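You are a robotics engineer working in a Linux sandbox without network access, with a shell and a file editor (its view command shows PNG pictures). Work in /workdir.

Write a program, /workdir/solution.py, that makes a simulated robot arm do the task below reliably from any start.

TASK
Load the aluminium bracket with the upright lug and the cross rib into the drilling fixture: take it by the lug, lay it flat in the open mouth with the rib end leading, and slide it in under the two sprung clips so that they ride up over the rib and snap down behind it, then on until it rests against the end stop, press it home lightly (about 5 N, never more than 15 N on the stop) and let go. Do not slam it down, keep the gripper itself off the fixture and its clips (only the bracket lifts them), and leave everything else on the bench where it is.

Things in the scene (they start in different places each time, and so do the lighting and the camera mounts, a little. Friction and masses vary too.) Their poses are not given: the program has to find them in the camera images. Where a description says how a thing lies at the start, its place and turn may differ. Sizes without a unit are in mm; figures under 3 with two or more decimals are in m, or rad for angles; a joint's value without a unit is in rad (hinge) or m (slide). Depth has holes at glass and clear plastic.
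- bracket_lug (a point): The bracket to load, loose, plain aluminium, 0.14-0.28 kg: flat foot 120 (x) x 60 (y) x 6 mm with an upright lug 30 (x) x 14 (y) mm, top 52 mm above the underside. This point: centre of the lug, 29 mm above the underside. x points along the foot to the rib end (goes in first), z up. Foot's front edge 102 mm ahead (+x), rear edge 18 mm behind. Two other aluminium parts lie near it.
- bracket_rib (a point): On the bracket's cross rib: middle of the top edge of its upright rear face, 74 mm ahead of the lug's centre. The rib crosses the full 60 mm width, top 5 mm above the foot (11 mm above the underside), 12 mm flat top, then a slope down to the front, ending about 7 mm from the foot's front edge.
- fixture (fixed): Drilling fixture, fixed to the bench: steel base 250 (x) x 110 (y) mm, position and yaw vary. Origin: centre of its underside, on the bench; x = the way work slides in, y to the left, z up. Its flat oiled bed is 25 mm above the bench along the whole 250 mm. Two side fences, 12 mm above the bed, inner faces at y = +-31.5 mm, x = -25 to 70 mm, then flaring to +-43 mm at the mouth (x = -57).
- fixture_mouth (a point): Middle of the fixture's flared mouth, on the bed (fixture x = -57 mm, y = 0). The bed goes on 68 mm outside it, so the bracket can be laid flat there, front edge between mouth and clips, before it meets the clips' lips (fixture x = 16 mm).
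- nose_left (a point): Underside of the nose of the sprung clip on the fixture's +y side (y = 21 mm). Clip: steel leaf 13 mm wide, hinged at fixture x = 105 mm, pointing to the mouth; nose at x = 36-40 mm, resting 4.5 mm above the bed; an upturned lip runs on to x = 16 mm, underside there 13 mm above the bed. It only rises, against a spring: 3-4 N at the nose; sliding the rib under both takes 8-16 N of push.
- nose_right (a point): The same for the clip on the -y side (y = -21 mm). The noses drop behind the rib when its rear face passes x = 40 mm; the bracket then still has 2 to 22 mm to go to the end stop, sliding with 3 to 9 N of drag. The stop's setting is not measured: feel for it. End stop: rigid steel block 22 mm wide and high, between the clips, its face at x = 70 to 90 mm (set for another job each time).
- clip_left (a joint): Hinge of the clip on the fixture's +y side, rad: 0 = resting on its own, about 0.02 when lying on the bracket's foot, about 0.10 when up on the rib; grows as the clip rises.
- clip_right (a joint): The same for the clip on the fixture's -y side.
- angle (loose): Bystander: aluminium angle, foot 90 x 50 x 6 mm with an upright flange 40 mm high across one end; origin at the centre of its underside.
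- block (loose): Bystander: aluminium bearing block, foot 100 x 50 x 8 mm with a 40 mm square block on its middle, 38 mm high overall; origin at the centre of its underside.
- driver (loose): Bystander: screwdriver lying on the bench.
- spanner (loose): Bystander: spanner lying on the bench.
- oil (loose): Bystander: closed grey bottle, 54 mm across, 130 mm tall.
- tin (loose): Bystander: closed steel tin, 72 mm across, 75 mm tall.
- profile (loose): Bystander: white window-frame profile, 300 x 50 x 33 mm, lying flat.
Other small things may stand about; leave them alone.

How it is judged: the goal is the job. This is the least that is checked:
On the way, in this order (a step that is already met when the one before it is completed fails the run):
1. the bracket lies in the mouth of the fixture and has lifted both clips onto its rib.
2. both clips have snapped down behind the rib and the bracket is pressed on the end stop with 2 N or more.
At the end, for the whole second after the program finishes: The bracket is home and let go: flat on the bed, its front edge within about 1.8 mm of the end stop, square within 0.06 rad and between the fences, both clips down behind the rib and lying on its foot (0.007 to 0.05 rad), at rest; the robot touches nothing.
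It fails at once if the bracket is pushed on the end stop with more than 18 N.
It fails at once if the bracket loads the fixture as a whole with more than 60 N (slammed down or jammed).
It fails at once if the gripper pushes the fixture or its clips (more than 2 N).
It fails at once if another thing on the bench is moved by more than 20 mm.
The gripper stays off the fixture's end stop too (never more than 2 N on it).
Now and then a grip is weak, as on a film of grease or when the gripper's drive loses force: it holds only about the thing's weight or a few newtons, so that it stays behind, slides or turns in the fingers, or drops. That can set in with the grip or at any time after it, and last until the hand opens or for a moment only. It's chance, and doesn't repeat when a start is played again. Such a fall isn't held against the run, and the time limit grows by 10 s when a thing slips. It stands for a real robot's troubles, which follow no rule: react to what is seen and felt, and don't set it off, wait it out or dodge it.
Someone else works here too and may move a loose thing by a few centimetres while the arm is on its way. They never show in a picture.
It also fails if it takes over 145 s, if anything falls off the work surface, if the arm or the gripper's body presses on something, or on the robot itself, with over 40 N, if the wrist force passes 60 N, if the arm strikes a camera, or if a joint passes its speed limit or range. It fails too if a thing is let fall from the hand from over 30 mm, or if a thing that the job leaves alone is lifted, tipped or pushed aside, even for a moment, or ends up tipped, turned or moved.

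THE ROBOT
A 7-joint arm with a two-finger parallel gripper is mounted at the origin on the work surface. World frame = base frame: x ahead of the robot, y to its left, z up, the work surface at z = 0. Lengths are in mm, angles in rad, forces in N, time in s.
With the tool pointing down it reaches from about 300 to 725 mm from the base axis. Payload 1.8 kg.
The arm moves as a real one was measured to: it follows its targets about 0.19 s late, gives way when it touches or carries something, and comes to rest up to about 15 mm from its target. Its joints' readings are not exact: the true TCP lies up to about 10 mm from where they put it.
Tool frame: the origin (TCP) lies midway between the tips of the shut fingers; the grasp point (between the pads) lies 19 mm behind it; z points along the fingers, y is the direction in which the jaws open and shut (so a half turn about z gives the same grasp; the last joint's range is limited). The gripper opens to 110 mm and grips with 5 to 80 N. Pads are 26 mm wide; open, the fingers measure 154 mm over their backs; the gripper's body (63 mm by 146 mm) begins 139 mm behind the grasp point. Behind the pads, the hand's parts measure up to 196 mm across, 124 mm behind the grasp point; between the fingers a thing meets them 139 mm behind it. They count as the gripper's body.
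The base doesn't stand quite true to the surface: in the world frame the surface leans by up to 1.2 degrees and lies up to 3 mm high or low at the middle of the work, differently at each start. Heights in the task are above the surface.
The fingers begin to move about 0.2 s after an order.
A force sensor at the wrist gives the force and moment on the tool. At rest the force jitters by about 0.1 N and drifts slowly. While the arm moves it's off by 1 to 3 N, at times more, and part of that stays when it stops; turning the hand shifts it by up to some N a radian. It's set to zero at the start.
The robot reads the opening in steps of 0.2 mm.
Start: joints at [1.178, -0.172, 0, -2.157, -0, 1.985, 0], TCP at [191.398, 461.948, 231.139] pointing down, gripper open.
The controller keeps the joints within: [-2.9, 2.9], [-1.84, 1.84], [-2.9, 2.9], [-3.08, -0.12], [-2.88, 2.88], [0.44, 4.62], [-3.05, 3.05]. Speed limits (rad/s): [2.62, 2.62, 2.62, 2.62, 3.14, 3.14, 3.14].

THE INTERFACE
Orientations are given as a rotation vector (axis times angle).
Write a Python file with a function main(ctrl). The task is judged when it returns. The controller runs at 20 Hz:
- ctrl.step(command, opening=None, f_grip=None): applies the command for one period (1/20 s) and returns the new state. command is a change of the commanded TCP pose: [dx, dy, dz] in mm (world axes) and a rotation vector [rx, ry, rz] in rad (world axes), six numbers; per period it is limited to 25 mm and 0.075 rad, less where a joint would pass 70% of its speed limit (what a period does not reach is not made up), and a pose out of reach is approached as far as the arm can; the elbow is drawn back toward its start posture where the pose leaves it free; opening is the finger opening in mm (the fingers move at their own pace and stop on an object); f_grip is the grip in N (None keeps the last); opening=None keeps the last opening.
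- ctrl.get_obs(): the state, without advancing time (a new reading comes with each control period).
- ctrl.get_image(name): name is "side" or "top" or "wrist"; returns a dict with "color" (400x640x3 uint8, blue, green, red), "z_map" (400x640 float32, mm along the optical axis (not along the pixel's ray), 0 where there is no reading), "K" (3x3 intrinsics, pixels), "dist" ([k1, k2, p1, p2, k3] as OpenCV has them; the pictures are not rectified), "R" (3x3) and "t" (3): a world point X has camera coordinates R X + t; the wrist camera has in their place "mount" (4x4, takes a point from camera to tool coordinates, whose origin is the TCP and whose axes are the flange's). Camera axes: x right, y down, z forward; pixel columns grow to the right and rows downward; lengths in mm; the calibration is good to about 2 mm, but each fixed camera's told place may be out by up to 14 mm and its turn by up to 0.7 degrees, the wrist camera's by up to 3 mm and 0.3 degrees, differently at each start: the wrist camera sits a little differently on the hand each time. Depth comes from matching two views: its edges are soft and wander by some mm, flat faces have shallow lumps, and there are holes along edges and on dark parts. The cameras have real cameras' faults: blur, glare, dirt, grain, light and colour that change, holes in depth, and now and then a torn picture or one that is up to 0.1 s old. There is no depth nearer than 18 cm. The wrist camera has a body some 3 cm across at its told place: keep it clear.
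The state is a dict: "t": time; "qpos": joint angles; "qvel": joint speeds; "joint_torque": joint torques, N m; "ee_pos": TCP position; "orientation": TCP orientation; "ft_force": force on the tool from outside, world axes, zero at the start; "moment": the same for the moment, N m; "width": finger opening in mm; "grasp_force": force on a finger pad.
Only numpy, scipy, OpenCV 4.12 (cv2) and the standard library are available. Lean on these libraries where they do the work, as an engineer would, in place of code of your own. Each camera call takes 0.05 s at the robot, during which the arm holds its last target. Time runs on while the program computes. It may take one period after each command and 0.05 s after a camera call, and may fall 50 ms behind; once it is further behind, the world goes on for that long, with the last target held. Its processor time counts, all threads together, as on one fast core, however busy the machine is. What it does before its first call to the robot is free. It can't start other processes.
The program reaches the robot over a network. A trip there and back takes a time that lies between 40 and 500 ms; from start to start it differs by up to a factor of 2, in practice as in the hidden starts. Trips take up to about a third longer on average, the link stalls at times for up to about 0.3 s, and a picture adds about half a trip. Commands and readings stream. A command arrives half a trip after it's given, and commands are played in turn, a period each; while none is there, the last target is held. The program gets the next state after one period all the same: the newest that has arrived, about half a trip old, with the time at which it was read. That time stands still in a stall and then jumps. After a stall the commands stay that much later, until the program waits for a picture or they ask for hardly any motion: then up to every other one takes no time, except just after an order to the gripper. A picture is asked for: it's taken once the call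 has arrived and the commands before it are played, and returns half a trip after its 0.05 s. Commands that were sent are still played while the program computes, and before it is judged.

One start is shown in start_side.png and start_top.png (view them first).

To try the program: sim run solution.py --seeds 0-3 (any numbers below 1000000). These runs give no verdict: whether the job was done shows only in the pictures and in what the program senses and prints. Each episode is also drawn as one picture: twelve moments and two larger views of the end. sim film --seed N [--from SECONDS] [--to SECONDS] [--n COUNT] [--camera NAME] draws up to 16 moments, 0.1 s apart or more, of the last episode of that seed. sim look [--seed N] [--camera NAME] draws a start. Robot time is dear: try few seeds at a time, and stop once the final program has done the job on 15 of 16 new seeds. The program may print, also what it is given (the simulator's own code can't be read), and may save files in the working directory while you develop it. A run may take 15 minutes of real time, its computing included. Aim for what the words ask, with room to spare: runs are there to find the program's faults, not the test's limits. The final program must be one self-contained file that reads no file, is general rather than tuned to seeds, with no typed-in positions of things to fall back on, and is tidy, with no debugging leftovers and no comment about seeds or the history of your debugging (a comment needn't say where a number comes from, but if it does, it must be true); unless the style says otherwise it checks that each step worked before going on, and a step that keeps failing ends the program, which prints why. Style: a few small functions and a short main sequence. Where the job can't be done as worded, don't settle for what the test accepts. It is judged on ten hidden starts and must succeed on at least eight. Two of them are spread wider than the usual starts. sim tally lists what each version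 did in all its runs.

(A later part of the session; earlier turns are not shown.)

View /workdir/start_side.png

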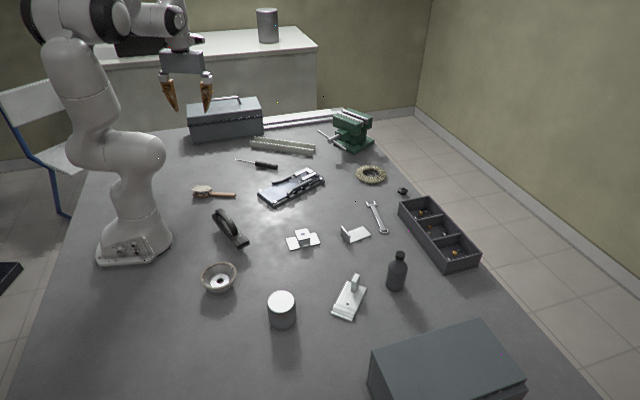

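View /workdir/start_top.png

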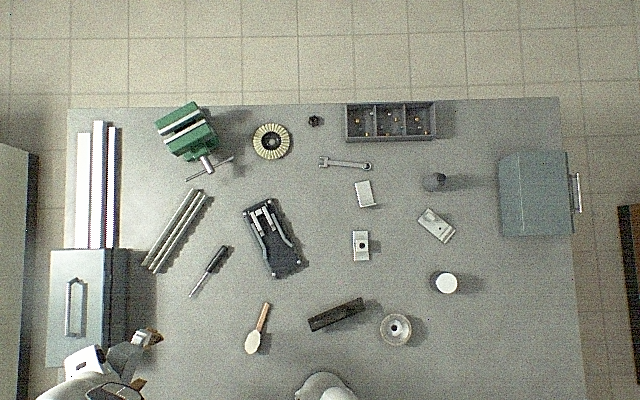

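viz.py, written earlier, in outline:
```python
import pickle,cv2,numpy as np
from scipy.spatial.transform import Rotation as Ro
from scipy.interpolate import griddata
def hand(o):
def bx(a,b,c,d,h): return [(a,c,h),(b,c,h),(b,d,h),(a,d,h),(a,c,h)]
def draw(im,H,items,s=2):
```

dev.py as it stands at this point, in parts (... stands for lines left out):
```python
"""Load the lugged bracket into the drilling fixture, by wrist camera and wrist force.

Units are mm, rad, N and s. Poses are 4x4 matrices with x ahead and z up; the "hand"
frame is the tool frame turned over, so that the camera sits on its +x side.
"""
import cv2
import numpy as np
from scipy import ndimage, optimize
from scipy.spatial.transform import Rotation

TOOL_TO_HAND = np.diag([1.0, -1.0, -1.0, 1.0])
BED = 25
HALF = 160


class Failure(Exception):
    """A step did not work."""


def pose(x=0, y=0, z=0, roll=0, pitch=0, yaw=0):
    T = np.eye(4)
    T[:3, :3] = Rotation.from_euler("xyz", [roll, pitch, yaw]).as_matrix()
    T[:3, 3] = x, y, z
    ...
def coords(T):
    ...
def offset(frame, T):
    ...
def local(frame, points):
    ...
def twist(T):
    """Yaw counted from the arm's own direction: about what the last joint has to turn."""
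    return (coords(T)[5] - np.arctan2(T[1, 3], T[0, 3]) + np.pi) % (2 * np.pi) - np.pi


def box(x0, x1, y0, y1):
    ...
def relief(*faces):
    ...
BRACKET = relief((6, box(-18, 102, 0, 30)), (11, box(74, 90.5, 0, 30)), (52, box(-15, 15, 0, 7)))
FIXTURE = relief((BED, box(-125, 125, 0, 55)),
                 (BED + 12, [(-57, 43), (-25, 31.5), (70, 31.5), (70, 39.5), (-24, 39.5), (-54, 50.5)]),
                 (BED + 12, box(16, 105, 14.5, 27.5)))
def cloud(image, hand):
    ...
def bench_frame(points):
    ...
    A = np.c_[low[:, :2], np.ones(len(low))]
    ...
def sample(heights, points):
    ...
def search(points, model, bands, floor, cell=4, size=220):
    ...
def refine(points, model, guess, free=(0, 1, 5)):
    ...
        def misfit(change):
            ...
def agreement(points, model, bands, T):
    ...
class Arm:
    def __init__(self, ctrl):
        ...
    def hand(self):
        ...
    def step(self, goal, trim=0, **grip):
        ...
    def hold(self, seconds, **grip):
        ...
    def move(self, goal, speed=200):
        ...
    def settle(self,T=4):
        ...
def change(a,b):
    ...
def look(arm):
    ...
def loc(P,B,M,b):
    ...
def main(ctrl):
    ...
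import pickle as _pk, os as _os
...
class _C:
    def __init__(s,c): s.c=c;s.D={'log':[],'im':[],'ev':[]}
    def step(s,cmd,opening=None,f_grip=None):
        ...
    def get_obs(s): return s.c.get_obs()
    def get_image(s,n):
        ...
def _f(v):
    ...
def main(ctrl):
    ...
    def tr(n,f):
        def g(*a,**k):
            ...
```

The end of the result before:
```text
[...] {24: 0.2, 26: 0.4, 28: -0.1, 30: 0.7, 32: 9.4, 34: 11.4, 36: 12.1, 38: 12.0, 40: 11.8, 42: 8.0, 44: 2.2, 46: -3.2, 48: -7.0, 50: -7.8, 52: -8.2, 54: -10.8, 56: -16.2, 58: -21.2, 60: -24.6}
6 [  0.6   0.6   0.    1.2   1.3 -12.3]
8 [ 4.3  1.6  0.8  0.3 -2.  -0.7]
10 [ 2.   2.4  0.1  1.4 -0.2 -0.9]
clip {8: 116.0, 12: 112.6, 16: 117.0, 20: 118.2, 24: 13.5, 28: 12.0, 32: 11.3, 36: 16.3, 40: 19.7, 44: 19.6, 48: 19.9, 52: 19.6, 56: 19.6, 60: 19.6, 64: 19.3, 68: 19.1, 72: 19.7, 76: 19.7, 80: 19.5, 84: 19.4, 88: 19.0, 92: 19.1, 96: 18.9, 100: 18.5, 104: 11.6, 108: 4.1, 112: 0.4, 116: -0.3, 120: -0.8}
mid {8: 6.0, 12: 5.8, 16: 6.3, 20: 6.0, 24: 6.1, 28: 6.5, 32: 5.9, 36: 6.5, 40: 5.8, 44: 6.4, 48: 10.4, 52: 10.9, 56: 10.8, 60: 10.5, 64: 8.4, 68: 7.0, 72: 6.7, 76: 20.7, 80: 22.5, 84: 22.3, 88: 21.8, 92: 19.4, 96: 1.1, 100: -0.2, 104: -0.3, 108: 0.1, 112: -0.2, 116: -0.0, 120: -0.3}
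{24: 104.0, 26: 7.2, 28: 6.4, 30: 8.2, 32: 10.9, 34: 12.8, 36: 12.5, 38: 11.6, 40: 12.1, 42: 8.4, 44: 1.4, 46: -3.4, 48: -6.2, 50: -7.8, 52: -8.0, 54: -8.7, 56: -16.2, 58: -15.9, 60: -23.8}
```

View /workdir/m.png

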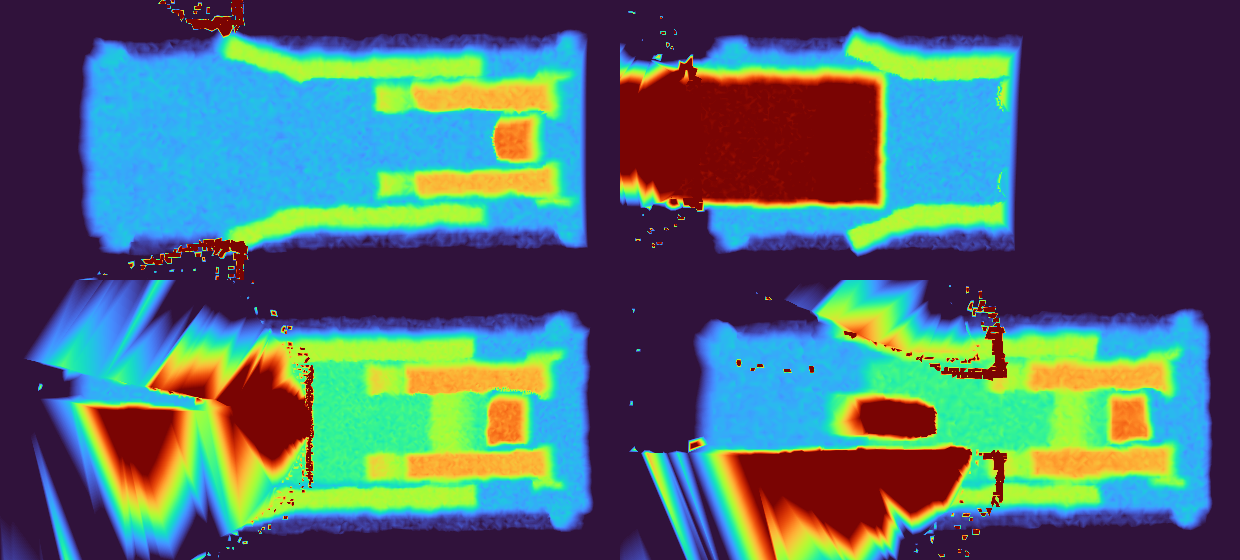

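```bash
cd /workdir; cat > solution.py <<'E'
"""Load the lugged bracket into the drilling fixture, by wrist camera and wrist force.

Units are mm, rad, N and s. Poses are 4x4 matrices with x ahead and z up. The "hand" frame is
the tool frame turned over, with the camera on its +x side. The bracket's frame lies on its
underside, below the middle of the lug.
"""
import itertools

import cv2
import numpy as np
from scipy import ndimage, optimize, spatial
from scipy.spatial.transform import Rotation

RATE = 20
TOOL_TO_HAND = np.diag([1.0, -1.0, -1.0, 1.0])
TRIM = 0.8 / RATE       # share of the pose error taken out per period; low, for the link's delay
MAX_TWIST = 2.92        # what the last joint can turn, with a margin
OPEN, GRIP = 46, 60     # finger opening around the lug, and grip force
BED = 25                # height of the fixture's bed
FRONT = 102             # bracket's front edge, ahead of the lug
TIPS = 18               # finger tips above the bracket's underside
PADS = TIPS + 19        # grasp point above the bracket's underside
LAY_X = -40             # fixture x of the front edge when the bracket is laid down
CREST_X = 63            # fixture x of the front edge when the clips are well up on the rib
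PRESS = 5               # force on the end stop
HALF = 160              # half the side of a part's height map


class Failure(Exception):
    """A step did not work."""


def require(condition, why):
    if not condition:
        raise Failure(why)


# ---------------------------------------------------------------- geometry

def pose(x=0, y=0, z=0, roll=0, pitch=0, yaw=0):
    T = np.eye(4)
    T[:3, :3] = Rotation.from_euler("xyz", [roll, pitch, yaw]).as_matrix()
    T[:3, 3] = x, y, z
    return T


def coords(T, frame=np.eye(4)):
    """x, y, z, roll, pitch and yaw of a pose in a frame."""
    T = np.linalg.solve(frame, T)
    return np.r_[T[:3, 3], Rotation.from_matrix(T[:3, :3]).as_euler("xyz")]


def local(points, frame):
    return (points - frame[:3, 3]) @ frame[:3, :3]


def change(a, b):
    """The command that leads from pose a to pose b."""
    return np.r_[b[:3, 3] - a[:3, 3], Rotation.from_matrix(b[:3, :3] @ a[:3, :3].T).as_rotvec()]


def bearing(T):
    return np.arctan2(T[1, 3], T[0, 3])


def twist(T):
    """Yaw counted from the arm's own direction: about what the last joint has to turn."""
    return (coords(T)[5] - bearing(T) + np.pi) % (2 * np.pi) - np.pi


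def above(T, z):
    return pose(*T[:2, 3], z, yaw=coords(T)[5])


def box(x0, x1, y0, y1):
    return [(x0, y0), (x1, y0), (x1, y1), (x0, y1)]


def sample(heights, points):
    return ndimage.map_coordinates(heights, points[:, :2].T + HALF, order=1)


# ---------------------------------------------------------------- seeing

class Part:
    """A part as a height map, 1 mm a cell, to be matched with depth points."""

    def __init__(self, bands, faces):
        """bands: heights that tell floor, body and raised features apart.
        faces: (height, outline of the +y half) of each upward face."""
        fine = np.zeros((10 * HALF + 5,) * 2, np.float32)
        for (height, outline), side in itertools.product(faces, (1, -1)):
            corners = (np.fliplr(outline) * (side, 1) + HALF) * 5 + 2
            cv2.fillPoly(fine, [np.int32(corners)], height)
        self.heights = cv2.resize(fine, None, fx=0.2, fy=0.2, interpolation=cv2.INTER_AREA)
        self.grown = cv2.dilate(self.heights, np.ones((7, 7)))
        self.around = cv2.dilate(self.heights, np.ones((21, 21)))
        self.edges = cv2.morphologyEx(self.heights, cv2.MORPH_GRADIENT, np.ones((7, 7)))
        self.bands = bands

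    def search(self, points, floor, cell=4, size=240):
        """Rough pose of the part on a floor: its best match over all places and turns."""
        p = local(points, floor)
        corner = np.median(p[:, :2], axis=0) - cell * size / 2
        cells = np.clip(np.rint((p[:, :2] - corner) / cell).astype(int), 0, size - 1)
        seen = np.full((size, size), -99, np.float32)
        np.maximum.at(seen, tuple(cells.T), p[:, 2])
        seen = np.digitize(np.where(seen > -99, seen, cv2.dilate(seen, None)), (-98, *self.bands))
        grid = np.mgrid[-140:141:cell, -140:141:cell, 0:1].reshape(3, -1).T
        matches = []
        for yaw in np.radians(np.arange(0, 360, 8)):
            q = local(grid, pose(yaw=yaw))
            wanted = np.digitize(sample(self.heights, q), (-98, *self.bands))
            wanted = (wanted * (sample(self.around, q) > 0)).reshape(280 // cell + 1, -1)
            score = sum(cv2.filter2D(np.float32(seen == k), -1, (wanted == k) / np.sum(wanted == k))
                        for k in (1, 2, 3))
            matches.append((score.max(), yaw, np.unravel_index(score.argmax(), score.shape)))
        _, yaw, place = max(matches)
        return floor @ pose(*corner + cell * np.array(place), yaw=yaw)

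    def fit(self, points, T, free=(0, 1, 5)):
        """Adjust the free coordinates of the part's pose to the points."""
        axes = np.diag([1, 1, 1, 0.02, 0.02, 0.02])[list(free)]

        def misfit(shift, p, heights):
            q = local(p, pose(*shift @ axes))
            return np.maximum(q[:, 2], 0) - sample(heights, q)

        for blur in (4, 1.5):
            p = local(points, T)
            p = p[(sample(self.around, p) > 0) & (p[:, 2] < self.bands[-1])]
            if len(p) > 100:
                soft = cv2.GaussianBlur(self.heights, None, blur)
                best = optimize.least_squares(misfit, np.zeros(len(free)), args=(p, soft),
                                              loss="cauchy", f_scale=blur, ftol=1e-5, max_nfev=25)
                T = T @ pose(*best.x @ axes)
        return T

    def agreement(self, points, T):
        """Share of points at the right height, on the body or the raised features, whichever is worse."""
        p = local(points, T)
        p = p[sample(self.edges, p) < 1]
        wanted = sample(self.heights, p)
        right = np.abs(p[:, 2] - wanted) < 2 + 0.08 * wanted
        band = np.digitize(wanted, self.bands)
        return min(right[band == k].sum() / max(np.sum(band == k), least) for k, least in ((1, 200), (2, 8)))


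BRACKET = Part((3, 30, 75), [(6, box(-18, FRONT, 0, 30)), (11, box(74, 90.5, 0, 30)), (52, box(-15, 15, 0, 7))])
FOOT = Part((3, 9, 16), [(6, box(-18, FRONT, 0, 30)), (11, box(74, 90.5, 0, 30))])
FIXTURE = Part((14, 31, 55), [
    (17, box(-125, 125, 0, 55)), (BED, box(-125, 125, 0, 45)),
    (BED + 12, [(-57, 43), (-25, 31.5), (70, 31.5), (70, 42.5), (-23, 42.5), (-53, 53.5)]),
    (BED + 12, box(16, 37, 14.5, 27.5)), (BED + 18.5, box(37, 107, 14.5, 27.5))])


def look(arm):
    """World points that the wrist camera sees, without the fingers."""
    image = arm.picture()
    v, u = 2 * np.array(np.nonzero(image["z_map"][::2, ::2]))
    require(len(u) > 5000, "the wrist camera gives no depth")
    rays = cv2.undistortPointsIter(np.float64(np.c_[u, v])[:, None], image["K"], image["dist"],
                                   None, None, (cv2.TERM_CRITERIA_COUNT, 20, 0))[:, 0]
    p = np.c_[rays, np.ones(len(rays))] * image["z_map"][v, u, None]
    p = local(p[np.hypot(*rays.T) < 1.1], np.linalg.inv(TOOL_TO_HAND @ image["mount"]))
    fingers = (np.abs(p[:, 0]) < 25) & (np.abs(p[:, 1]) > arm.obs["width"] / 2 - 8) & (p[:, 2] > -6)
    return local(p[~fingers], np.linalg.inv(arm.hand()))


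def bench_frame(points):
    """The world frame, leaned and raised so that the bench is its plane z = 0."""
    low = points[np.abs(points[:, 2]) < 35][::5]
    require(len(low) > 300, "the bench is not in view")
    A, z = np.c_[low[:, :2], np.ones(len(low))], low[:, 2]
    triples = np.random.default_rng(0).integers(len(z), size=(100, 3))
    planes = (np.linalg.pinv(A[triples]) @ z[triples, None])[..., 0]
    plane = planes[(np.abs(planes @ A.T - z) < 2).sum(axis=1).argmax()]
    for _ in range(3):
        on = np.abs(A @ plane - z) < 2
        plane = np.linalg.lstsq(A[on], z[on], rcond=None)[0]
    return pose(z=plane[2], roll=np.arctan(plane[1]), pitch=-np.arctan(plane[0]))


def see_fixture(points, guess=None):
    """The fixture's pose, or None."""
    bench = bench_frame(points)
    x, y, _, _, _, yaw = coords(FIXTURE.search(points, bench) if guess is None else guess, bench)
    T = FIXTURE.fit(points, bench @ pose(x, y, yaw=yaw))
    return T if FIXTURE.agreement(points, T) > (0.65 if guess is None else 0.3) else None


def off_clips(points, fixture):
    """The points without those on the fixture's clips and fences."""
    p = local(points, fixture)
    top = sample(FIXTURE.grown, p)
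    return points[(top < BED + 1) | (p[:, 2] > top + 8)]


def see_bracket(points, fixture, guess=None):
    """The bracket's pose, on the bench, on the bed or leaning, or None."""
    points, bench = off_clips(points, fixture), bench_frame(points)
    searched = (BRACKET.search(points, bench @ pose(z=z)) for z in (0, BED))
    for T in itertools.chain([] if guess is None else [guess], searched):
        x, y, z, _, _, yaw = coords(T, bench)
        flat = BRACKET.fit(points, bench @ pose(x, y, BED * (z > BED / 2), yaw=yaw))
        if BRACKET.agreement(points, flat) > 0.75:
            return flat
        leaning = BRACKET.fit(points, T, free=range(6))
        if min(part.agreement(points, leaning) for part in (BRACKET, FOOT)) > 0.7:
            return leaning
    return None


def see_swing(points, hand):
    """How far the carried bracket has turned nose down in the fingers."""
    x, y, z = local(points, hand @ pose(z=PADS - TIPS)).T
    r = np.hypot(x, z)
    foot = (np.abs(y) < 22) & (r > 50) & (r < 95) & (z < 0)
    require(foot.sum() > 40, "the bracket is no longer in the hand")
    return np.median(np.arctan2(-z[foot], x[foot]) - np.arcsin((PADS - 6) / r[foot]))


# ---------------------------------------------------------------- moving

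class Arm:
    """Leads the hand along goal poses, and trims away the errors that the soft arm leaves."""

    def __init__(self, ctrl):
        self.ctrl = ctrl
        self.obs = ctrl.get_obs()
        self.goal = self.hand()
        self.forces = [self.obs["ft_force"]]
        self.zero = np.zeros(3)

    def hand(self):
        T = pose(*self.obs["ee_pos"])
        T[:3, :3] = Rotation.from_rotvec(self.obs["orientation"]).as_matrix()
        return T @ TOOL_TO_HAND

    def force(self, periods=3):
        """Force on the hand since the last tare, in the goal's axes."""
        return (np.median(self.forces[-periods:], axis=0) - self.zero) @ self.goal[:3, :3]

    def tare(self):
        self.zero = np.median(self.forces[-8:], axis=0)

    def holds(self):
        return 8 < self.obs["width"] < 18

    def picture(self):
        image = self.ctrl.get_image("wrist")
        self.obs = self.ctrl.get_obs()
        return image

    def step(self, goal, trim=0, opening=None, grip=None):
        self.obs = self.ctrl.step(change(self.goal, goal) + trim, opening, grip)
        self.goal = goal
        self.forces.append(self.obs["ft_force"])

    def hold(self, seconds, opening=None, grip=None):
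        self.step(self.goal, 0, opening, grip)
        for _ in range(int(seconds * RATE)):
            self.step(self.goal)

    def move(self, goal, speed=200, rest=0.6, limit=25):
        """Go straight to the goal, turning the way the last joint can; stop if the force changes by the limit."""
        a, b = (np.r_[coords(T)[:5], bearing(T) + twist(T)] for T in (self.goal, goal))
        seconds = 0.4 + max(np.linalg.norm((b - a)[:3]) / speed, np.linalg.norm((b - a)[3:]) / 0.85)
        before = self.forces[-1]
        for u in np.linspace(0, np.pi, int(seconds * RATE))[1:]:
            self.step(pose(*a + (b - a) * (1 - np.cos(u)) / 2))
            require(np.linalg.norm(np.median(self.forces[-3:], axis=0) - before) < limit, "the hand ran into something")
        self.hold(rest)

    def settle(self, tolerance=1.5):
        """Trim the hand on to its goal; 0.005 rad count as 1 mm."""
        for _ in range(4 * RATE):
            error = change(self.hand(), self.goal)
            if max(np.linalg.norm(error[:3]), 200 * np.linalg.norm(error[3:])) < tolerance:
                return
            self.step(self.goal, TRIM * error)
        require(np.linalg.norm(error[:3]) < 3 * tolerance, "the hand does not reach its goal")

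    def creep(self, vx=None, vy=None, vz=None):
        """One period at these speeds along the goal's axes; the other axes and the turn are held true."""
        speeds, axes = (vx, vy, vz), self.goal[:3, :3]
        error = change(self.hand(), self.goal)
        error[:3] = axes @ (error[:3] @ axes * [v is None for v in speeds])
        self.step(self.goal @ pose(*[(v or 0) / RATE for v in speeds]), TRIM * error)


# ---------------------------------------------------------------- the job

def survey(arm, see, name):
    """Look over the bench from high up, the nearest view first, until the part is seen."""
    views = [pose(yaw=angle) @ pose(reach, 0, 280) for angle, reach in
             ((0, 500), (-0.55, 520), (0.55, 520), (-0.3, 360), (0.3, 360), (0, 600))]
    for view in views:
        if arm.goal[2, 3] < 160:
            arm.move(above(arm.goal, 170), rest=0)
        arm.move(view, speed=300)
        found = see(look(arm))
        if found is not None:
            return found
    raise Failure(f"the {name} is not to be seen")


def find_fixture(arm):
    """The fixture's pose from close by, and the bracket's rough pose if it is in sight."""
    rough = survey(arm, see_fixture, "fixture")
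    bracket = see_bracket(look(arm), rough)
    arm.move(above(rough @ pose(-35), 160))
    fixture = see_fixture(look(arm))
    require(fixture is not None, "the fixture is not recognised from close by")
    return fixture, bracket


def hover(arm, fixture, bracket, stance):
    """Go to a stance over the bracket, following it if it is moved; return its pose as seen from there."""
    for _ in range(4):
        view = bracket @ stance
        if np.linalg.norm(change(arm.goal, view)[:2]) > 60:
            if arm.goal[2, 3] < 150:
                arm.move(above(arm.goal, 165), rest=0)
            arm.move(above(view, 165), speed=250, rest=0)
        arm.move(view, speed=120)
        expected, bracket = bracket, see_bracket(look(arm), fixture, bracket)
        require(bracket is not None, "the bracket is not where it was seen")
        if np.linalg.norm(coords(bracket, expected)[:2]) < 12:
            return bracket
    raise Failure("the bracket keeps moving")


def straddle(arm, lug):
    """Lower the open fingers on either side of the lug."""
    arm.move(lug @ pose(z=70), rest=0)
    arm.move(lug @ pose(z=TIPS), speed=50, rest=0.8, limit=8)
    arm.settle()


def close(arm):
    arm.tare()
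    arm.hold(1.5, opening=0, grip=GRIP)
    require(arm.holds(), "the fingers did not close on the lug")


def grasp(arm, fixture, bracket):
    """Take the lug, with the rib end towards the camera; return the bracket's pose in the hand."""
    bracket = hover(arm, fixture, bracket, pose(z=85))
    straddle(arm, bracket)
    points = off_clips(look(arm), fixture)
    require(FOOT.agreement(points, bracket) > 0.5, "the bracket has been moved")
    close(arm)
    bracket = FOOT.fit(off_clips(look(arm), fixture), bracket)
    return np.linalg.solve(arm.hand(), bracket)


def touch_down(arm, goal):
    """Lower the held bracket gently until something bears it; return the hand's height over the goal."""
    arm.tare()
    while arm.force()[2] < 2:
        require(arm.holds(), "the bracket fell from the hand")
        require(coords(arm.goal, goal)[2] > -15, "nothing bears the bracket")
        arm.creep(vz=-8)
    return coords(arm.hand(), goal)[2]


def turn_bracket(arm, fixture, bracket):
    """The wrist cannot face a bracket that points at the base: take it the other way round and turn it."""
    backwards = pose(yaw=np.pi)
    bracket = hover(arm, fixture, bracket, pose(110, 0, 160) @ backwards)
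    points = look(arm)
    p = local(points, bracket)
    others = spatial.KDTree(p[(p[:, 2] > 4) & (p[:, 2] < 135) & (sample(BRACKET.around, p) == 0), :2])
    foot = np.mgrid[-18:FRONT + 1:10, -30:31:10, 0:1].reshape(3, -1).T
    places = [pose(42 + x, y, yaw=-0.55 * np.sign(twist(bracket))) @ pose(-42)
              for x, y in itertools.product((0, -15, 15, -30, 30), repeat=2)]
    clearest = max(places, key=lambda T: min(35, *others.query(local(foot, np.linalg.inv(T))[:, :2])[0]))
    goal = bracket @ clearest @ backwards @ pose(z=TIPS)
    arm.move(bracket @ backwards @ pose(z=150), rest=0)
    straddle(arm, bracket @ backwards)
    close(arm)
    arm.move(arm.goal @ pose(z=15), rest=0)
    arm.move(goal @ pose(z=15), rest=1)
    touch_down(arm, goal)
    let_go(arm)
    return bracket @ clearest


def lift(arm, fixture, held):
    """Try the grip with a short lift; put the bracket back if it does not follow."""
    start = arm.goal
    arm.move(start @ pose(z=20), speed=60, rest=0.4)
    if FOOT.agreement(look(arm), arm.hand() @ held) < 0.5:
        arm.move(start, speed=20, limit=10)
        raise Failure("the bracket slipped as it was lifted")


def roll_flat(arm, goal, height):
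    """The bracket stands on its front edge: ease the grip and lower the lug about that edge."""
    radius = np.hypot(FRONT, PADS)
    heights = np.linspace(min(PADS + height, radius - 2), PADS + 2, 3 * RATE)
    reaches = np.sqrt(radius ** 2 - heights ** 2)
    edge = coords(arm.goal, goal)[0] + reaches[0]
    arm.hold(0.5, grip=8)
    for reach, z in zip(reaches, heights):
        arm.step(goal @ pose(max(edge - reach + 5, 5), 0, z - PADS))
    arm.hold(1)


def lay(arm, fixture, held):
    """Carry the bracket over and lay it flat in the mouth."""
    goal = fixture @ pose(LAY_X - FRONT, 0, BED) @ np.linalg.inv(held)
    arm.move(above(arm.goal, 165), rest=0)
    arm.move(above(goal, 165), speed=250, rest=0.3)
    swing = see_swing(look(arm), arm.hand())
    edge = pose(z=PADS) @ pose(pitch=swing * (swing > 0.06)) @ pose(FRONT, 0, -PADS)
    start = goal @ pose(FRONT - edge[0, 3], 0, 22 - edge[2, 3])
    arm.move(start, speed=120, rest=0.8, limit=10)
    arm.settle(tolerance=3)
    height = touch_down(arm, goal)
    if height > 6:
        roll_flat(arm, goal, height)
        raise Failure("the bracket turned in the fingers")


def slide(arm, fixture, speed):
    """One period of sliding: bear lightly on the bed, and let the fences lead once between them."""
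    _, side, down = arm.force()
    guided = coords(arm.hand(), fixture)[0] + FRONT > -22
    arm.creep(speed, np.clip(0.6 * side, -3, 3) if guided else None, np.clip(0.4 * (down - 3), -3, 3))


def push(arm, fixture, held):
    """Slide the bracket on under the clips until it stands still with PRESS more than its drag."""
    reached, since, drag = -np.inf, 0, 8
    for period in range(60 * RATE):
        front, force = coords(arm.hand() @ held, fixture)[0], -arm.force(5)[0]
        require(arm.holds() and front < 98, "the fingers slid along the lug")
        require(force < 24, "the bracket jams")
        if front > reached + 0.8:
            reached, since, drag = front, period, np.clip(-arm.force(10)[0], 3, 8)
        if front > CREST_X and period > since + RATE and force > drag + PRESS - 0.5:
            arm.hold(0.5)
            return
        slide(arm, fixture, np.interp(front, (20, 30, 45, 52), (16, 6, 6, 3.5)))
    raise Failure("the bracket does not reach the end stop")


def unload(arm, fixture):
    """Take the push out of the arm, which would otherwise spring forward as the fingers open."""
    for _ in range(8 * RATE):
        force = -arm.force(5)[0]
        if force < 1.5:
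            break
        slide(arm, fixture, -min(1.6 * force, 15))
    arm.hold(0.6)
    arm.goal = arm.hand()


def let_go(arm):
    """Open the fingers and draw them up off the lug."""
    arm.hold(0.8, opening=OPEN)
    arm.move(arm.goal @ pose(z=70), speed=100)


def check_home(arm, fixture):
    """See that the bracket lies square against the stop, with both clips down."""
    points = look(arm)
    fixture = see_fixture(points, fixture)
    require(fixture is not None, "the loaded fixture is not recognised")
    bracket = see_bracket(points, fixture, arm.goal @ pose(z=-70 - TIPS))
    require(bracket is not None and in_channel(bracket, fixture), "the bracket is not square in the fixture")
    x, y, z = local(points, fixture @ pose(z=BED)).T
    stop = x[(np.abs(y) < 7) & (x > 60) & (x < 120) & (z > 17)]
    require(len(stop) and np.percentile(stop, 3) - coords(bracket, fixture)[0] - FRONT < 3.5,
            "the bracket is short of the end stop")
    for side in (21, -21):
        leaf = z[(np.abs(y - side) < 4) & (x > 43) & (x < 57)]
        require(len(leaf) and np.median(leaf) < 21.7, "a clip is not down behind the rib")


def in_channel(bracket, fixture):
    x, y, z, *turn = coords(bracket, fixture)
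    return x + FRONT > LAY_X - 10 and abs(y) < 6 and abs(z - BED) < 5 and np.abs(turn).max() < 0.06


def load(arm, fixture, bracket):
    """One try at the job, from wherever the bracket lies; ends with the lug still in the fingers."""
    arm.hold(0, opening=OPEN)
    if abs(twist(bracket)) > MAX_TWIST:
        bracket = turn_bracket(arm, fixture, bracket)
    held = grasp(arm, fixture, bracket)
    if not in_channel(arm.hand() @ held, fixture):
        lift(arm, fixture, held)
        lay(arm, fixture, held)
    try:
        push(arm, fixture, held)
    finally:
        unload(arm, fixture)


def main(ctrl):
    cv2.setNumThreads(1)
    arm = Arm(ctrl)
    fixture = bracket = None
    for _ in range(5):
        try:
            if fixture is None:
                fixture, bracket = find_fixture(arm)
            else:
                bracket = see_bracket(look(arm), fixture)
            if bracket is None:
                bracket = survey(arm, lambda points: see_bracket(points, fixture), "bracket")
            try:
                load(arm, fixture, bracket)
            finally:
                let_go(arm)
            check_home(arm, fixture)
            print("The bracket is home.")
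            return
        except Failure as why:
            print(f"At {arm.obs['t']:.0f} s: {why}.")
    print("Giving up: the job keeps failing.")
E
cat > cfg.py <<'E'

_TRACE=['look'];_SHOW=['see_fixture','see_bracket','see_swing','grasp','touch_down','push','unload','turn_bracket']
_ag=Part.agreement
def _a(s,p,T):
    r=_ag(s,p,T);print('  ag',{id(BRACKET):'B',id(FOOT):'foot',id(FIXTURE):'F'}[id(s)],round(r,2),end=' ');return r
Part.agreement=_a
E
cat > go.sh <<'E'
cat solution.py cfg.py $2 wrap.py > dev.py; sim run dev.py --seeds $1
E
sh go.sh 2-5
```

```text
seed 2: stopped at 116.02 s: the force at the wrist passed 60 N (116.02 s, 5.56 s of it while the program computed)
  peaks (forces smoothed over 0.04 s; joint_speed as a share of its limit): {'wrist_N': 60.26, 'joint_speed': 0.31}; upsets: ['bracket was moved 19 mm at 16.2 s']
  printed:
      ag F 0.91 [3.8] see_fixture [496.35  169.568   4.092   0.004  -0.015  -0.296]
      ag B 0.6   ag B 0.67   ag foot 0.35   ag B 0.02   ag B 0.0   ag foot 0.0 [5.3] see_bracket None
      ag F 0.94 [8.5] see_fixture [492.549 173.616   6.955   0.009  -0.017  -0.293]
      ag B 0.75   ag B 0.67   ag foot 0.55   ag B 0.03   ag B 0.0   ag foot 0.0 [11.7] see_bracket None
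      ag B 0.93 [14.7] see_bracket [ 388.988 -328.748    1.023    0.003   -0.009   -1.25 ]
      ag B 0.95 [18.4] see_bracket [ 408.283 -331.922   -0.804    0.003   -0.004   -1.221]
      ag B 0.99 [20.2] see_bracket [ 408.216 -331.941   -0.624    0.003   -0.004   -1.221]
      ag foot 0.82 [27.7] grasp [ -0.514  -0.826 -17.625  -0.002  -0.001  -0.002]
      ag foot 0.99 [34.0] see_swing -0.01
    [42.7] touch_down 1.18
    [61.5] unload None
    At 64 s: the bracket jams.
      ag B 0.0   ag B 0.0   ag foot 0.0   ag B 0.96 [65.3] see_bracket [467.657 180.754  31.415   0.014  -0.013  -0.464]
      ag B 0.98 [67.3] see_bracket [470.233 181.116  31.477   0.012  -0.014  -0.35 ]
      ag foot 0.76 [74.9] grasp [  0.931  -2.44  -17.437  -0.004   0.002   0.023]
    [78.2] unload None
    At 81 s: the fingers slid along the lug.
      ag B 0.01   ag B 0.5   ag foot 0.66   ag B 0.97 [82.2] see_bracket [469.792 184.439  31.071   0.011  -0.014  -0.421]
      ag B 0.97 [84.2] see_bracket [470.45  183.786  31.425   0.011  -0.014  -0.403]
      ag foot 0.76 [93.9] grasp [  0.835  -1.711 -17.991  -0.006  -0.001   0.003]
      ag foot 0.4 At 100 s: the bracket slipped as it was lifted.
      ag B 0.01   ag B 0.0   ag foot 0.0   ag B 0.98 [101.7] see_bracket [467.88  184.014  31.435   0.009  -0.016  -0.16 ]
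      ag B 0.97 [103.7] see_bracket [467.841 183.998  31.469   0.009  -0.016  -0.161]
      ag foot 0.73 [112.4] grasp [ -0.317  -3.553 -17.179  -0.004   0.003  -0.031]
      ag foot 0.58 data/r17767.pkl
seed 3: stopped at 75.46 s: the force at the wrist passed 60 N (75.46 s, 2.1 s of it while the program computed)
  peaks (forces smoothed over 0.04 s; joint_speed as a share of its limit): {'wrist_N': 60.13, 'joint_speed': 0.22}; upsets: ['bracket was moved 25 mm at 6.2 s']
  printed:
      ag F 0.93 [3.9] see_fixture [576.054 208.431   0.038  -0.008  -0.029   0.108]
      ag B 0.94 [5.1] see_bracket [478.786 -47.172  -1.75    0.01   -0.029  -0.461]
      ag F 0.94 [8.6] see_fixture [571.496 211.819   3.363  -0.005  -0.034   0.103]
      ag B 0.8 [12.6] see_bracket [468.124 -21.682  -1.245   0.011  -0.028  -0.461]
      ag B 0.99 [14.7] see_bracket [467.856 -21.563  -1.115   0.011  -0.028  -0.469]
      ag foot 0.82 [22.4] grasp [ -0.391  -0.407 -17.911  -0.001   0.001   0.003]
      ag foot 0.99 [27.6] see_swing -0.02
    [37.0] touch_down 1.0
    [55.7] unload None
    At 58 s: the bracket jams.
      ag B 0.02   ag B 0.0   ag foot 0.0   ag B 0.96 [59.7] see_bracket [537.696 208.225  27.593   0.005  -0.033  -0.066]
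      ag B 0.97 [61.7] see_bracket [538.714 207.937  27.673   0.001  -0.034   0.013]
      ag foot 0.77 [71.6] grasp [  0.36   -4.589 -16.171  -0.005   0.005  -0.009]
      ag foot 0.66 data/r68162.pkl
seed 4: stopped at 100.50 s: the force at the wrist passed 60 N (100.5 s, 2.92 s of it while the program computed)
  peaks (forces smoothed over 0.04 s; joint_speed as a share of its limit): {'wrist_N': 60.08, 'joint_speed': 0.29}
  printed:
      ag F 0.94 [3.7] see_fixture [631.31   27.73    4.158  -0.014  -0.003  -0.3  ]
      ag B 0.96 [4.7] see_bracket [ 575.569 -381.337    9.794    0.014   -0.002   -3.103]
      ag F 0.94 [7.5] see_fixture [632.044  31.499   4.729  -0.012  -0.003  -0.285]
      ag B 0.98 [13.4] see_bracket [ 577.043 -377.048    7.391    0.021   -0.008   -3.109]
      ag foot 0.82 [20.2] grasp [ -0.056  -0.175 -17.555   0.001   0.002  -0.001]
      ag foot 0.99 [27.4] see_swing -0.03
    [36.4] touch_down 0.43
    [55.5] unload None
    At 58 s: the bracket jams.
      ag B 0.0   ag B 0.0   ag foot 0.0   ag B 0.97 [59.2] see_bracket [607.592  38.845  30.063  -0.012  -0.005  -0.406]
      ag B 0.97 [60.9] see_bracket [610.163  37.506  30.079  -0.014  -0.004  -0.231]
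      ag foot 0.74 [70.4] grasp [ -0.321  -3.232 -17.877  -0.005   0.002  -0.   ]
    [82.0] unload None
    At 84 s: the bracket jams.
      ag B 0.0   ag B 0.0   ag foot 0.16   ag B 0.91 [85.8] see_bracket [605.833  39.349  30.079  -0.012  -0.005  -0.397]
      ag B 0.99 [87.7] see_bracket [608.949  38.404  30.109  -0.013  -0.005  -0.354]
      ag foot 0.75 [97.0] grasp [  0.137  -1.378 -17.9    -0.004   0.007   0.   ]
      ag foot 0.56 data/r74566.pkl
seed 5: stopped at 76.67 s: the force at the wrist passed 60 N (76.67 s, 2.1 s of it while the program computed)
  peaks (forces smoothed over 0.04 s; joint_speed as a share of its limit): {'wrist_N': 60.46, 'joint_speed': 0.53}
  printed:
      ag F 0.94 [3.9] see_fixture [621.344 153.566   7.039   0.006  -0.011  -0.146]
      ag B 0.88 [5.1] see_bracket [ 587.827 -383.958    3.805   -0.013    0.002    2.104]
      ag F 0.94 [8.4] see_fixture [617.083 159.32    8.534   0.009  -0.014  -0.14 ]
      ag B 0.98 [13.9] see_bracket [ 592.293 -377.933   -0.302   -0.003    0.003    2.118]
      ag foot 0.81 [22.3] grasp [  2.148  -0.487 -17.274   0.002  -0.001  -0.002]
      ag foot 0.99 [29.3] see_swing -0.02
    [38.7] touch_down 0.52
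    [57.1] unload None
    At 60 s: the bracket jams.
      ag B 0.01   ag B 0.0   ag foot 0.0   ag B 0.97 [61.0] see_bracket [585.639 163.428  33.274   0.01   -0.014  -0.035]
      ag B 0.97 [63.0] see_bracket [584.536 163.36   33.315   0.008  -0.015  -0.043]
      ag foot 0.77 [72.8] grasp [ -1.069  -3.701 -16.578  -0.01    0.      0.008]
      ag foot 0.55 data/r30455.pkl
seed 2 drawn, picture: /workdir/pics/film_6_2.png
seed 3 drawn, picture: /workdir/pics/film_6_3.png
seed 4 drawn, picture: /workdir/pics/film_6_4.png
seed 5 drawn, picture: /workdir/pics/film_6_5.png
4 run
```

```bash
cd /workdir; cat > tr.py <<'E'
import sys
from solution import *; from viz import *
D=pickle.load(open(f'data/r{sys.argv[1]}.pkl','rb'));a,b=map(float,sys.argv[2:4])
F=[e for e in D['ev'] if e[1]=='see_fixture' and e[3] is not None][1][3]
L=D['log'];t=np.array([l[3]['t'] for l in L]);C=np.cumsum([l[0] for l in L],0)[:,:3]+L[0][3]['ee_pos']
X=np.array([coords(hand(l[3]),F) for l in L]);f=np.array([l[3]['ft_force'] for l in L])@F[:3,:3];m=np.array([l[3]['moment'] for l in L])@F[:3,:3]
k=(t>a)&(t<b);i0=np.argmax(k)
plot(t[k],[('f',(f-f[i0])[k]),('m',(m-m[i0])[k]),('front',X[k,0]+102),('y,z',X[k,1:3]-[0,43]),('rot',X[k,3:]),('cmd-x',(local(C,F)-X[:,:3])[k]),('w,g',[(l[3]['width'],l[3]['grasp_force']) for l,q in zip(L,k) if q])],Hh=180)
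ims=[cv2.putText(im['color'].copy(),'%d %.1f'%(i,o['t']),(5,20),0,.7,(0,0,255),2) for i,(n,im,o) in enumerate(D['im']) if a<o['t']<b+6][:9]
ims+=[np.zeros((400,640,3),'uint8')]*(-len(ims)%3)
if ims:cv2.imwrite('m.png',np.vstack([np.hstack(ims[i:i+3]) for i in range(0,len(ims),3)]))
E
python3 tr.py 68162 34 76
```

View /workdir/p.png

View /workdir/m.png

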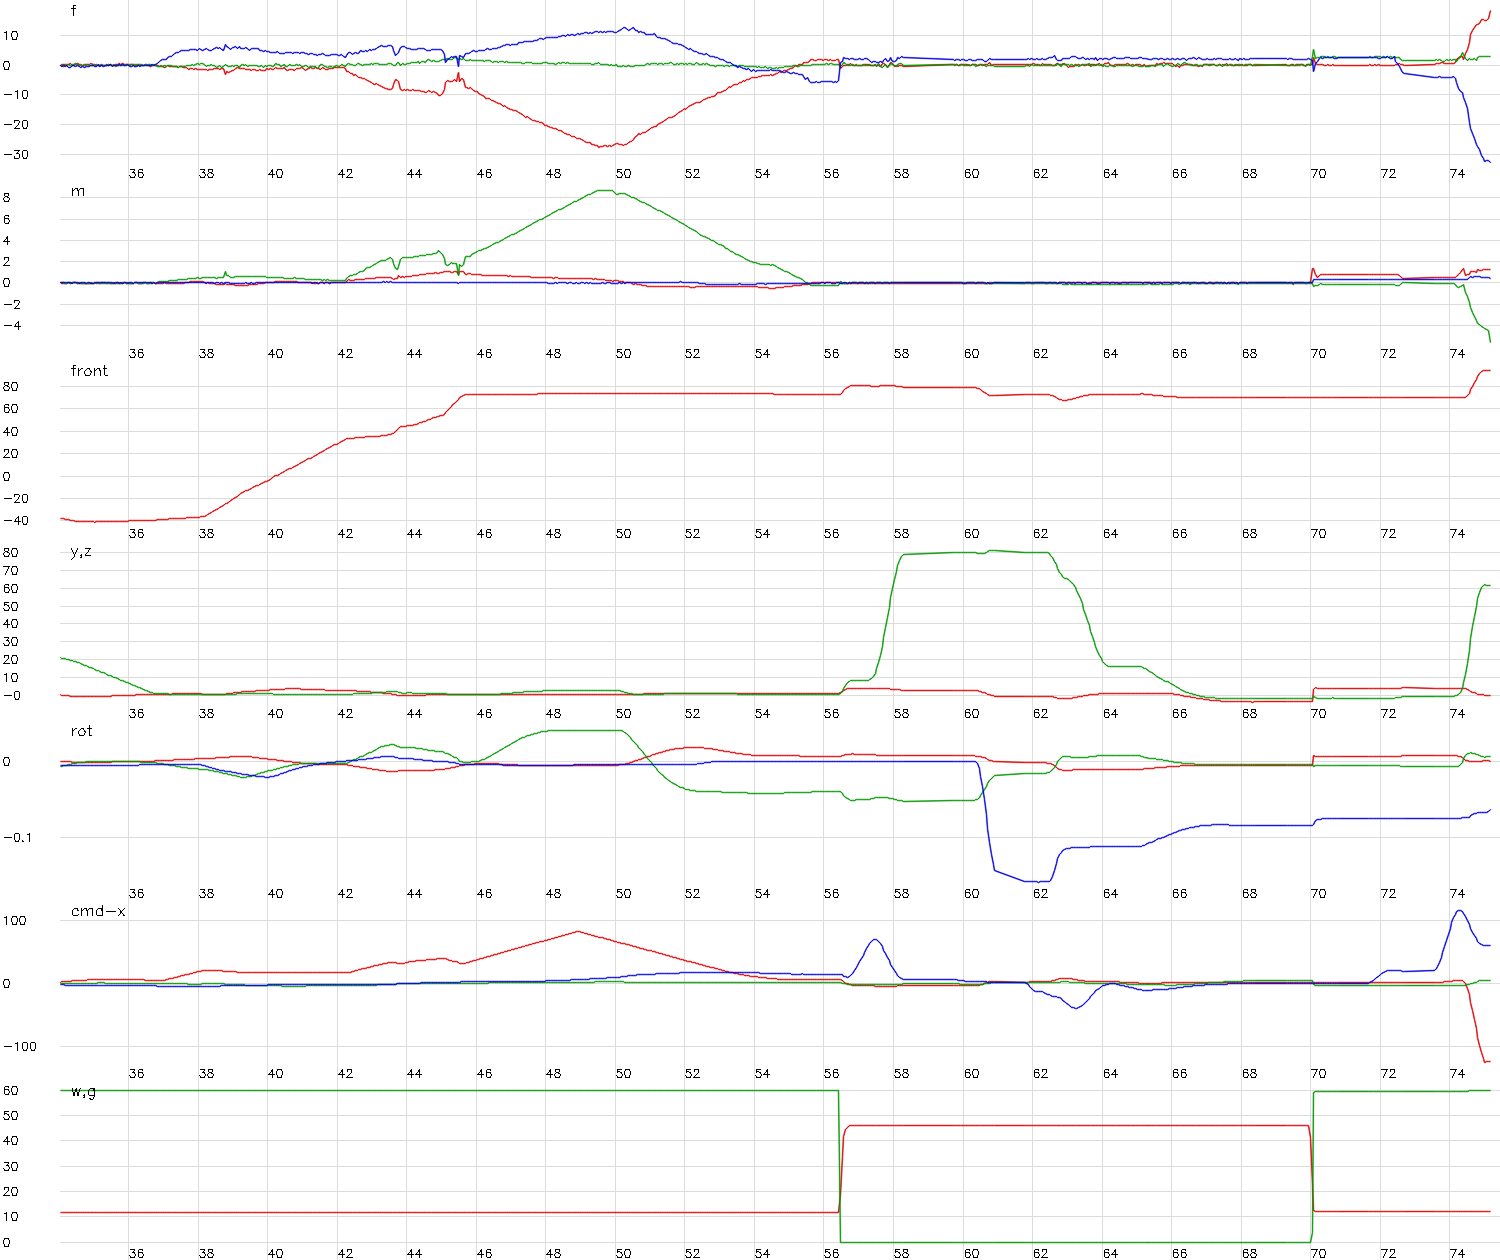

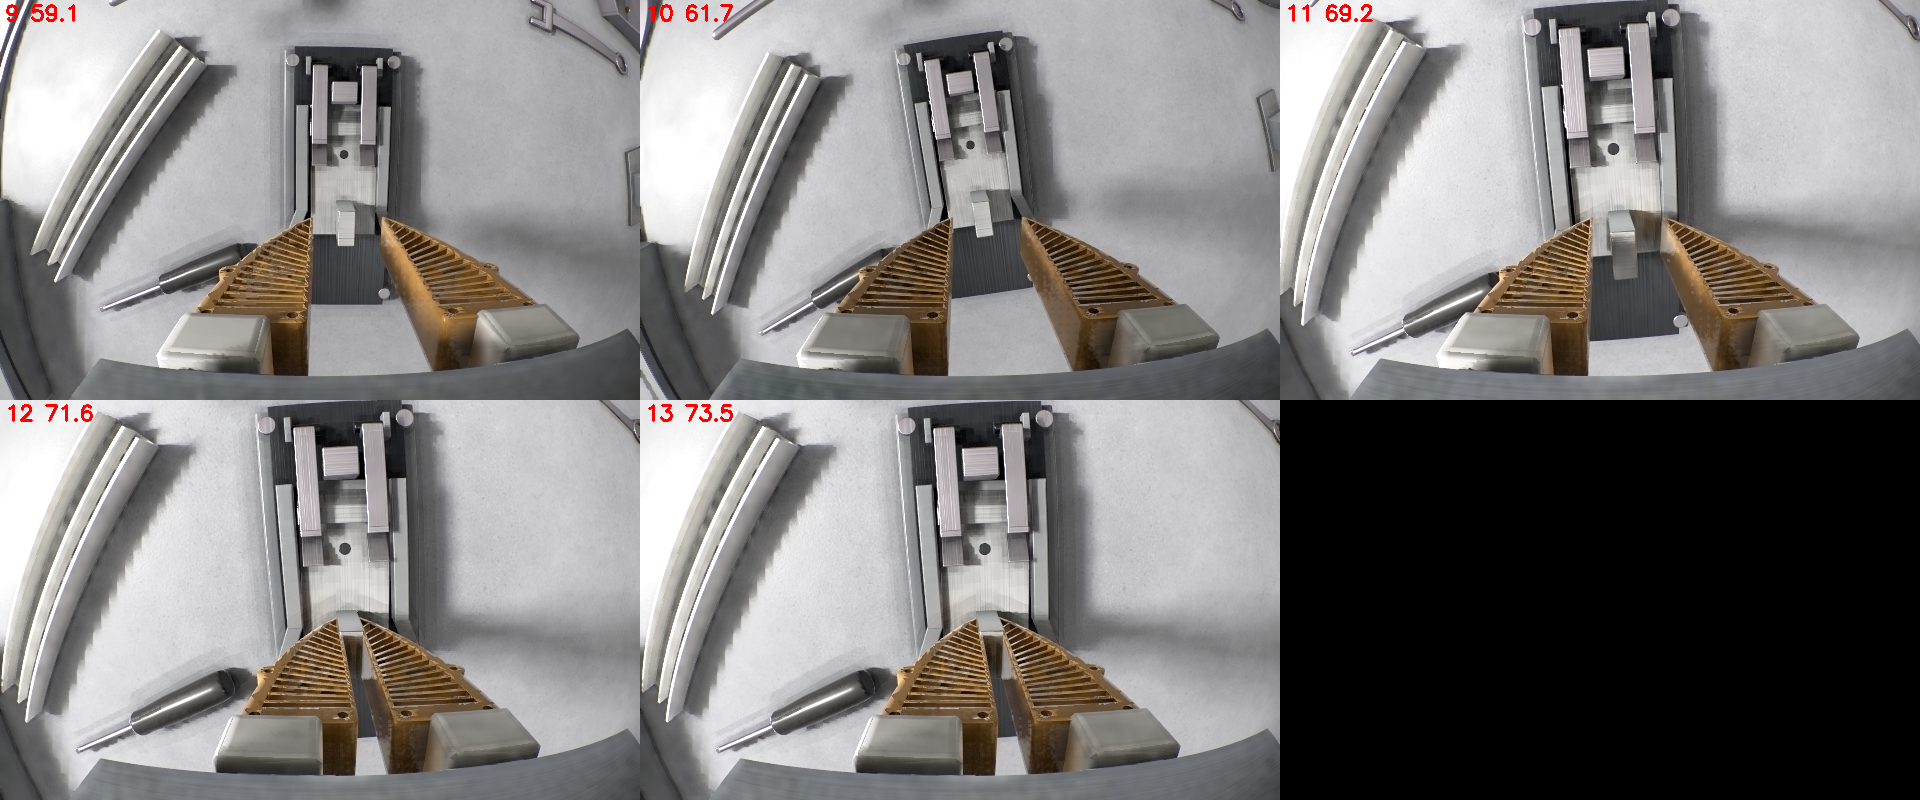

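```bash
cd /workdir; cat > ed.py <<'E'
def edit(*pairs):
    s=open('solution.py').read()
    for a,b in pairs:
        assert s.count(a)==1,(s.count(a),a)
        s=s.replace(a,b)
    open('solution.py','w').write(s)
E
python3 - <<'E'
from ed import edit
edit(
('''def box(x0''','''def front(bracket, fixture):
    """Fixture x of the bracket's front edge."""
    return coords(bracket @ pose(FRONT), fixture)[0]


def in_channel(bracket, fixture):
    """Whether the bracket lies on the bed so that it can be slid straight in."""
    _, y, z, *turn = coords(bracket, fixture)
    return LAY_X - 10 < front(bracket, fixture) < 100 and max(abs(y), abs(z - BED), 100 * np.abs(turn).max()) < 7


def box(x0'''),
('''def in_channel(bracket, fixture):
    x, y, z, *turn = coords(bracket, fixture)
    return x + FRONT > LAY_X - 10 and abs(y) < 6 and abs(z - BED) < 5 and np.abs(turn).max() < 0.06


''',''),
('''def see_bracket(points, fixture, guess=None):
    """The bracket's pose, on the bench, on the bed or leaning, or None."""
''','''def see_fenced(points, fixture):
    """The bracket's pose if it is between the fences, which hide its outline, or None."""
    bed, points = fixture @ pose(z=BED), off_clips(points, fixture)
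    x, y, z = local(points, bed).T
    lug = (np.abs(y) < 20) & (x > -160) & (x < 10) & (np.abs(z - 52) < 6)
    if lug.sum() < 10 or np.median(x[lug]) + FRONT < -25:
        return None
    x, y = np.median(x[lug]), np.median(y[lug])
    y = y if x + FRONT < 10 else 0
    T = BRACKET.fit(points, bed @ pose(x, y, yaw=-y / FRONT), free=(0, 2))
    return T if BRACKET.agreement(points, T) > 0.6 else None


def see_bracket(points, fixture, guess=None):
    """The bracket's pose, on the bench, on the bed or leaning, or None."""
    fenced = see_fenced(points, fixture)
    if fenced is not None:
        return fenced
'''),
('''        before = self.forces[-1]
        for u in np.linspace(0, np.pi, int(seconds * RATE))[1:]:
            self.step(pose(*a + (b - a) * (1 - np.cos(u)) / 2))
            require(np.linalg.norm(np.median(self.forces[-3:], axis=0) - before) < limit, "the hand ran into something")
''','''        self.tare()
        for u in np.linspace(0, np.pi, int(seconds * RATE))[1:]:
            self.step(pose(*a + (b - a) * (1 - np.cos(u)) / 2))
            require(np.linalg.norm(self.force()) < limit, "the hand ran into something")
'''),
('''            error = change(self.hand(), self.goal)
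            if max(''','''            require(np.linalg.norm(self.force()) < 8, "the hand ran into something")
            error = change(self.hand(), self.goal)
            if max('''),
('''((0, 500), (-0.55, 520), (0.55, 520), (-0.3, 360), (0.3, 360), (0, 600))''','((-0.15, 500), (-0.6, 520), (0.45, 520), (0.3, 360), (-0.3, 360), (0, 600))'),
("from high up, the nearest view first, until","from high up, view by view, until"),
('''    bracket = FOOT.fit(off_clips(look(arm), fixture), bracket)
''','''    if not in_channel(bracket, fixture):
        bracket = FOOT.fit(off_clips(look(arm), fixture), bracket)
'''),
("guided = coords(arm.hand(), fixture)[0] + FRONT > -22","guided = front(arm.hand(), fixture) > -22"),
('''        front, force = coords(arm.hand() @ held, fixture)[0], -arm.force(5)[0]
        require(arm.holds() and front < 98,''','''        x, force = front(arm.hand() @ held, fixture), -arm.force(5)[0]
        require(arm.holds() and x < 98,'''),
("force < 24","force < 22"),
('''        if front > reached + 0.8:
            reached, since, drag = front,''','''        if x > reached + 0.8:
            reached, since, drag = x,'''),
("if front > CREST_X","if x > CREST_X"),
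("np.interp(front, (20, 30, 45, 52), (16, 6, 6, 3.5))","np.interp(x, (15, 28, 42, 50), (16, 5, 5, 3))"),
('''    arm.hold(0.6)
    arm.goal = arm.hand()
''',''),
('''    """Open the fingers and draw them up off the lug."""
    arm.hold(0.8, opening=OPEN)
''','''    """Open the fingers and draw them up off the lug; a bracket still in the air is put down first."""
    if arm.holds() and arm.hand()[2, 3] > BED + TIPS + 25:
        arm.hold(0.5, grip=8)
        while arm.force()[2] < 6 and arm.hand()[2, 3] > BED + TIPS:
            arm.creep(0, 0, -15)
    arm.hold(1.2, opening=OPEN, grip=GRIP)
    arm.goal = arm.hand()
'''),
('''    bracket = see_bracket(points, fixture, arm.goal @ pose(z=-70 - TIPS))
    require(bracket is not None and in_channel(bracket, fixture), "the bracket is not square in the fixture")''','''    bracket = see_fenced(points, fixture)
    require(bracket is not None, "the bracket does not lie flat between the fences")'''),
("- coords(bracket, fixture)[0] - FRONT < 3.5","- front(bracket, fixture) < 3.5"),
("lies square against","lies flat against"),
)
E
cat > t4.py <<'E'
import sys
from solution import *; from viz import *
class A:
    def __init__(s,r): s.im=r[1];s.obs=r[2]
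    def picture(s): return s.im
    def hand(s): return hand(s.obs)
if __name__=='__main__':
  for n in sys.argv[1:]:
    D=pickle.load(open(f'data/r{n}.pkl','rb'));F=[e for e in D['ev'] if e[1]=='see_fixture' and e[3] is not None][1][3]
    for i,r in enumerate(D['im']):
        c=coords(hand(r[2]),F)
        if i<6 or r[2]['width']<30 or c[2]<90 or abs(c[1])>30: continue
        P=look(A(r));F2=see_fixture(P,F)
        if F2 is None: print(n,i,'noF');continue
        K=see_fenced(P,F2);K1=see_fenced(P,F)
        if K is None: print(n,i,'noK');continue
        x,y,z=local(P,F2@pose(z=BED)).T;s=np.percentile(x[(np.abs(y) < 7) & (x > 60) & (x < 120) & (z > 17)],3)
        print(n,i,'agF %.2f agB %.2f'%(FIXTURE.agreement(P,F2),BRACKET.agreement(off_clips(P,F2),K)),coords(F2,F)[[0,1,2,5]],'front %.1f gap %.1f'%(front(K,F2),s-front(K,F2)),np.array([np.median(z[(np.abs(y - q) < 4) & (x > 43) & (x < 57)]) for q in(21,-21)]),K1 is not None and in_channel(K1,F))
E
python3 t4.py 17767 68162 74566 30455
```

```text
17767 11 agF 0.54 agB 0.99 [-1.103  0.733 -0.155 -0.   ] front 81.3 gap 1.7 [19.282 19.582] True
17767 12 agF 0.54 agB 0.99 [-1.678  0.817 -0.143 -0.001] front 82.6 gap 0.6 [19.526 19.399] True
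17767 15 agF 0.54 agB 0.98 [-1.565  1.123 -0.548  0.   ] front 82.3 gap 0.9 [19.453 19.226] True
17767 16 agF 0.52 agB 0.99 [-1.47   1.401 -0.203 -0.011] front 82.6 gap 0.9 [19.365 19.348] True
17767 20 agF 0.52 agB 0.99 [-1.715  0.819 -0.17  -0.   ] front 80.2 gap 2.0 [19.135 19.408] True
17767 21 agF 0.52 agB 0.98 [-1.138  0.478 -0.121 -0.   ] front 80.4 gap 1.4 [19.18  19.455] True
68162 9 agF 0.49 agB 0.97 [ 0.589  0.255  0.348 -0.   ] front 70.8 gap 0.1 [19.582 19.608] True
68162 10 agF 0.50 agB 0.98 [ 1.042  0.217  0.415 -0.   ] front 71.8 gap -0.5 [19.987 20.294] True
74566 8 agF 0.52 agB 0.98 [-0.532  0.463  0.431 -0.001] front 79.4 gap 0.5 [19.493 19.847] True
74566 9 agF 0.51 agB 0.98 [-0.286  0.381  0.44  -0.001] front 79.5 gap 1.8 [19.877 19.809] True
74566 12 agF 0.51 agB 0.97 [-1.621  0.533  0.455 -0.003] front 81.7 gap 0.8 [19.637 19.683] True
74566 13 agF 0.52 agB 0.99 [-1.395  0.085  0.482 -0.001] front 81.1 gap 1.0 [19.312 19.363] True
30455 8 agF 0.50 agB 0.97 [0.043 0.935 0.163 0.   ] front 70.0 gap 1.1 [19.258 19.301] True
30455 9 agF 0.48 agB 0.97 [ 0.293  0.65   0.238 -0.   ] front 70.8 gap 0.1 [19.471 19.447] True
```

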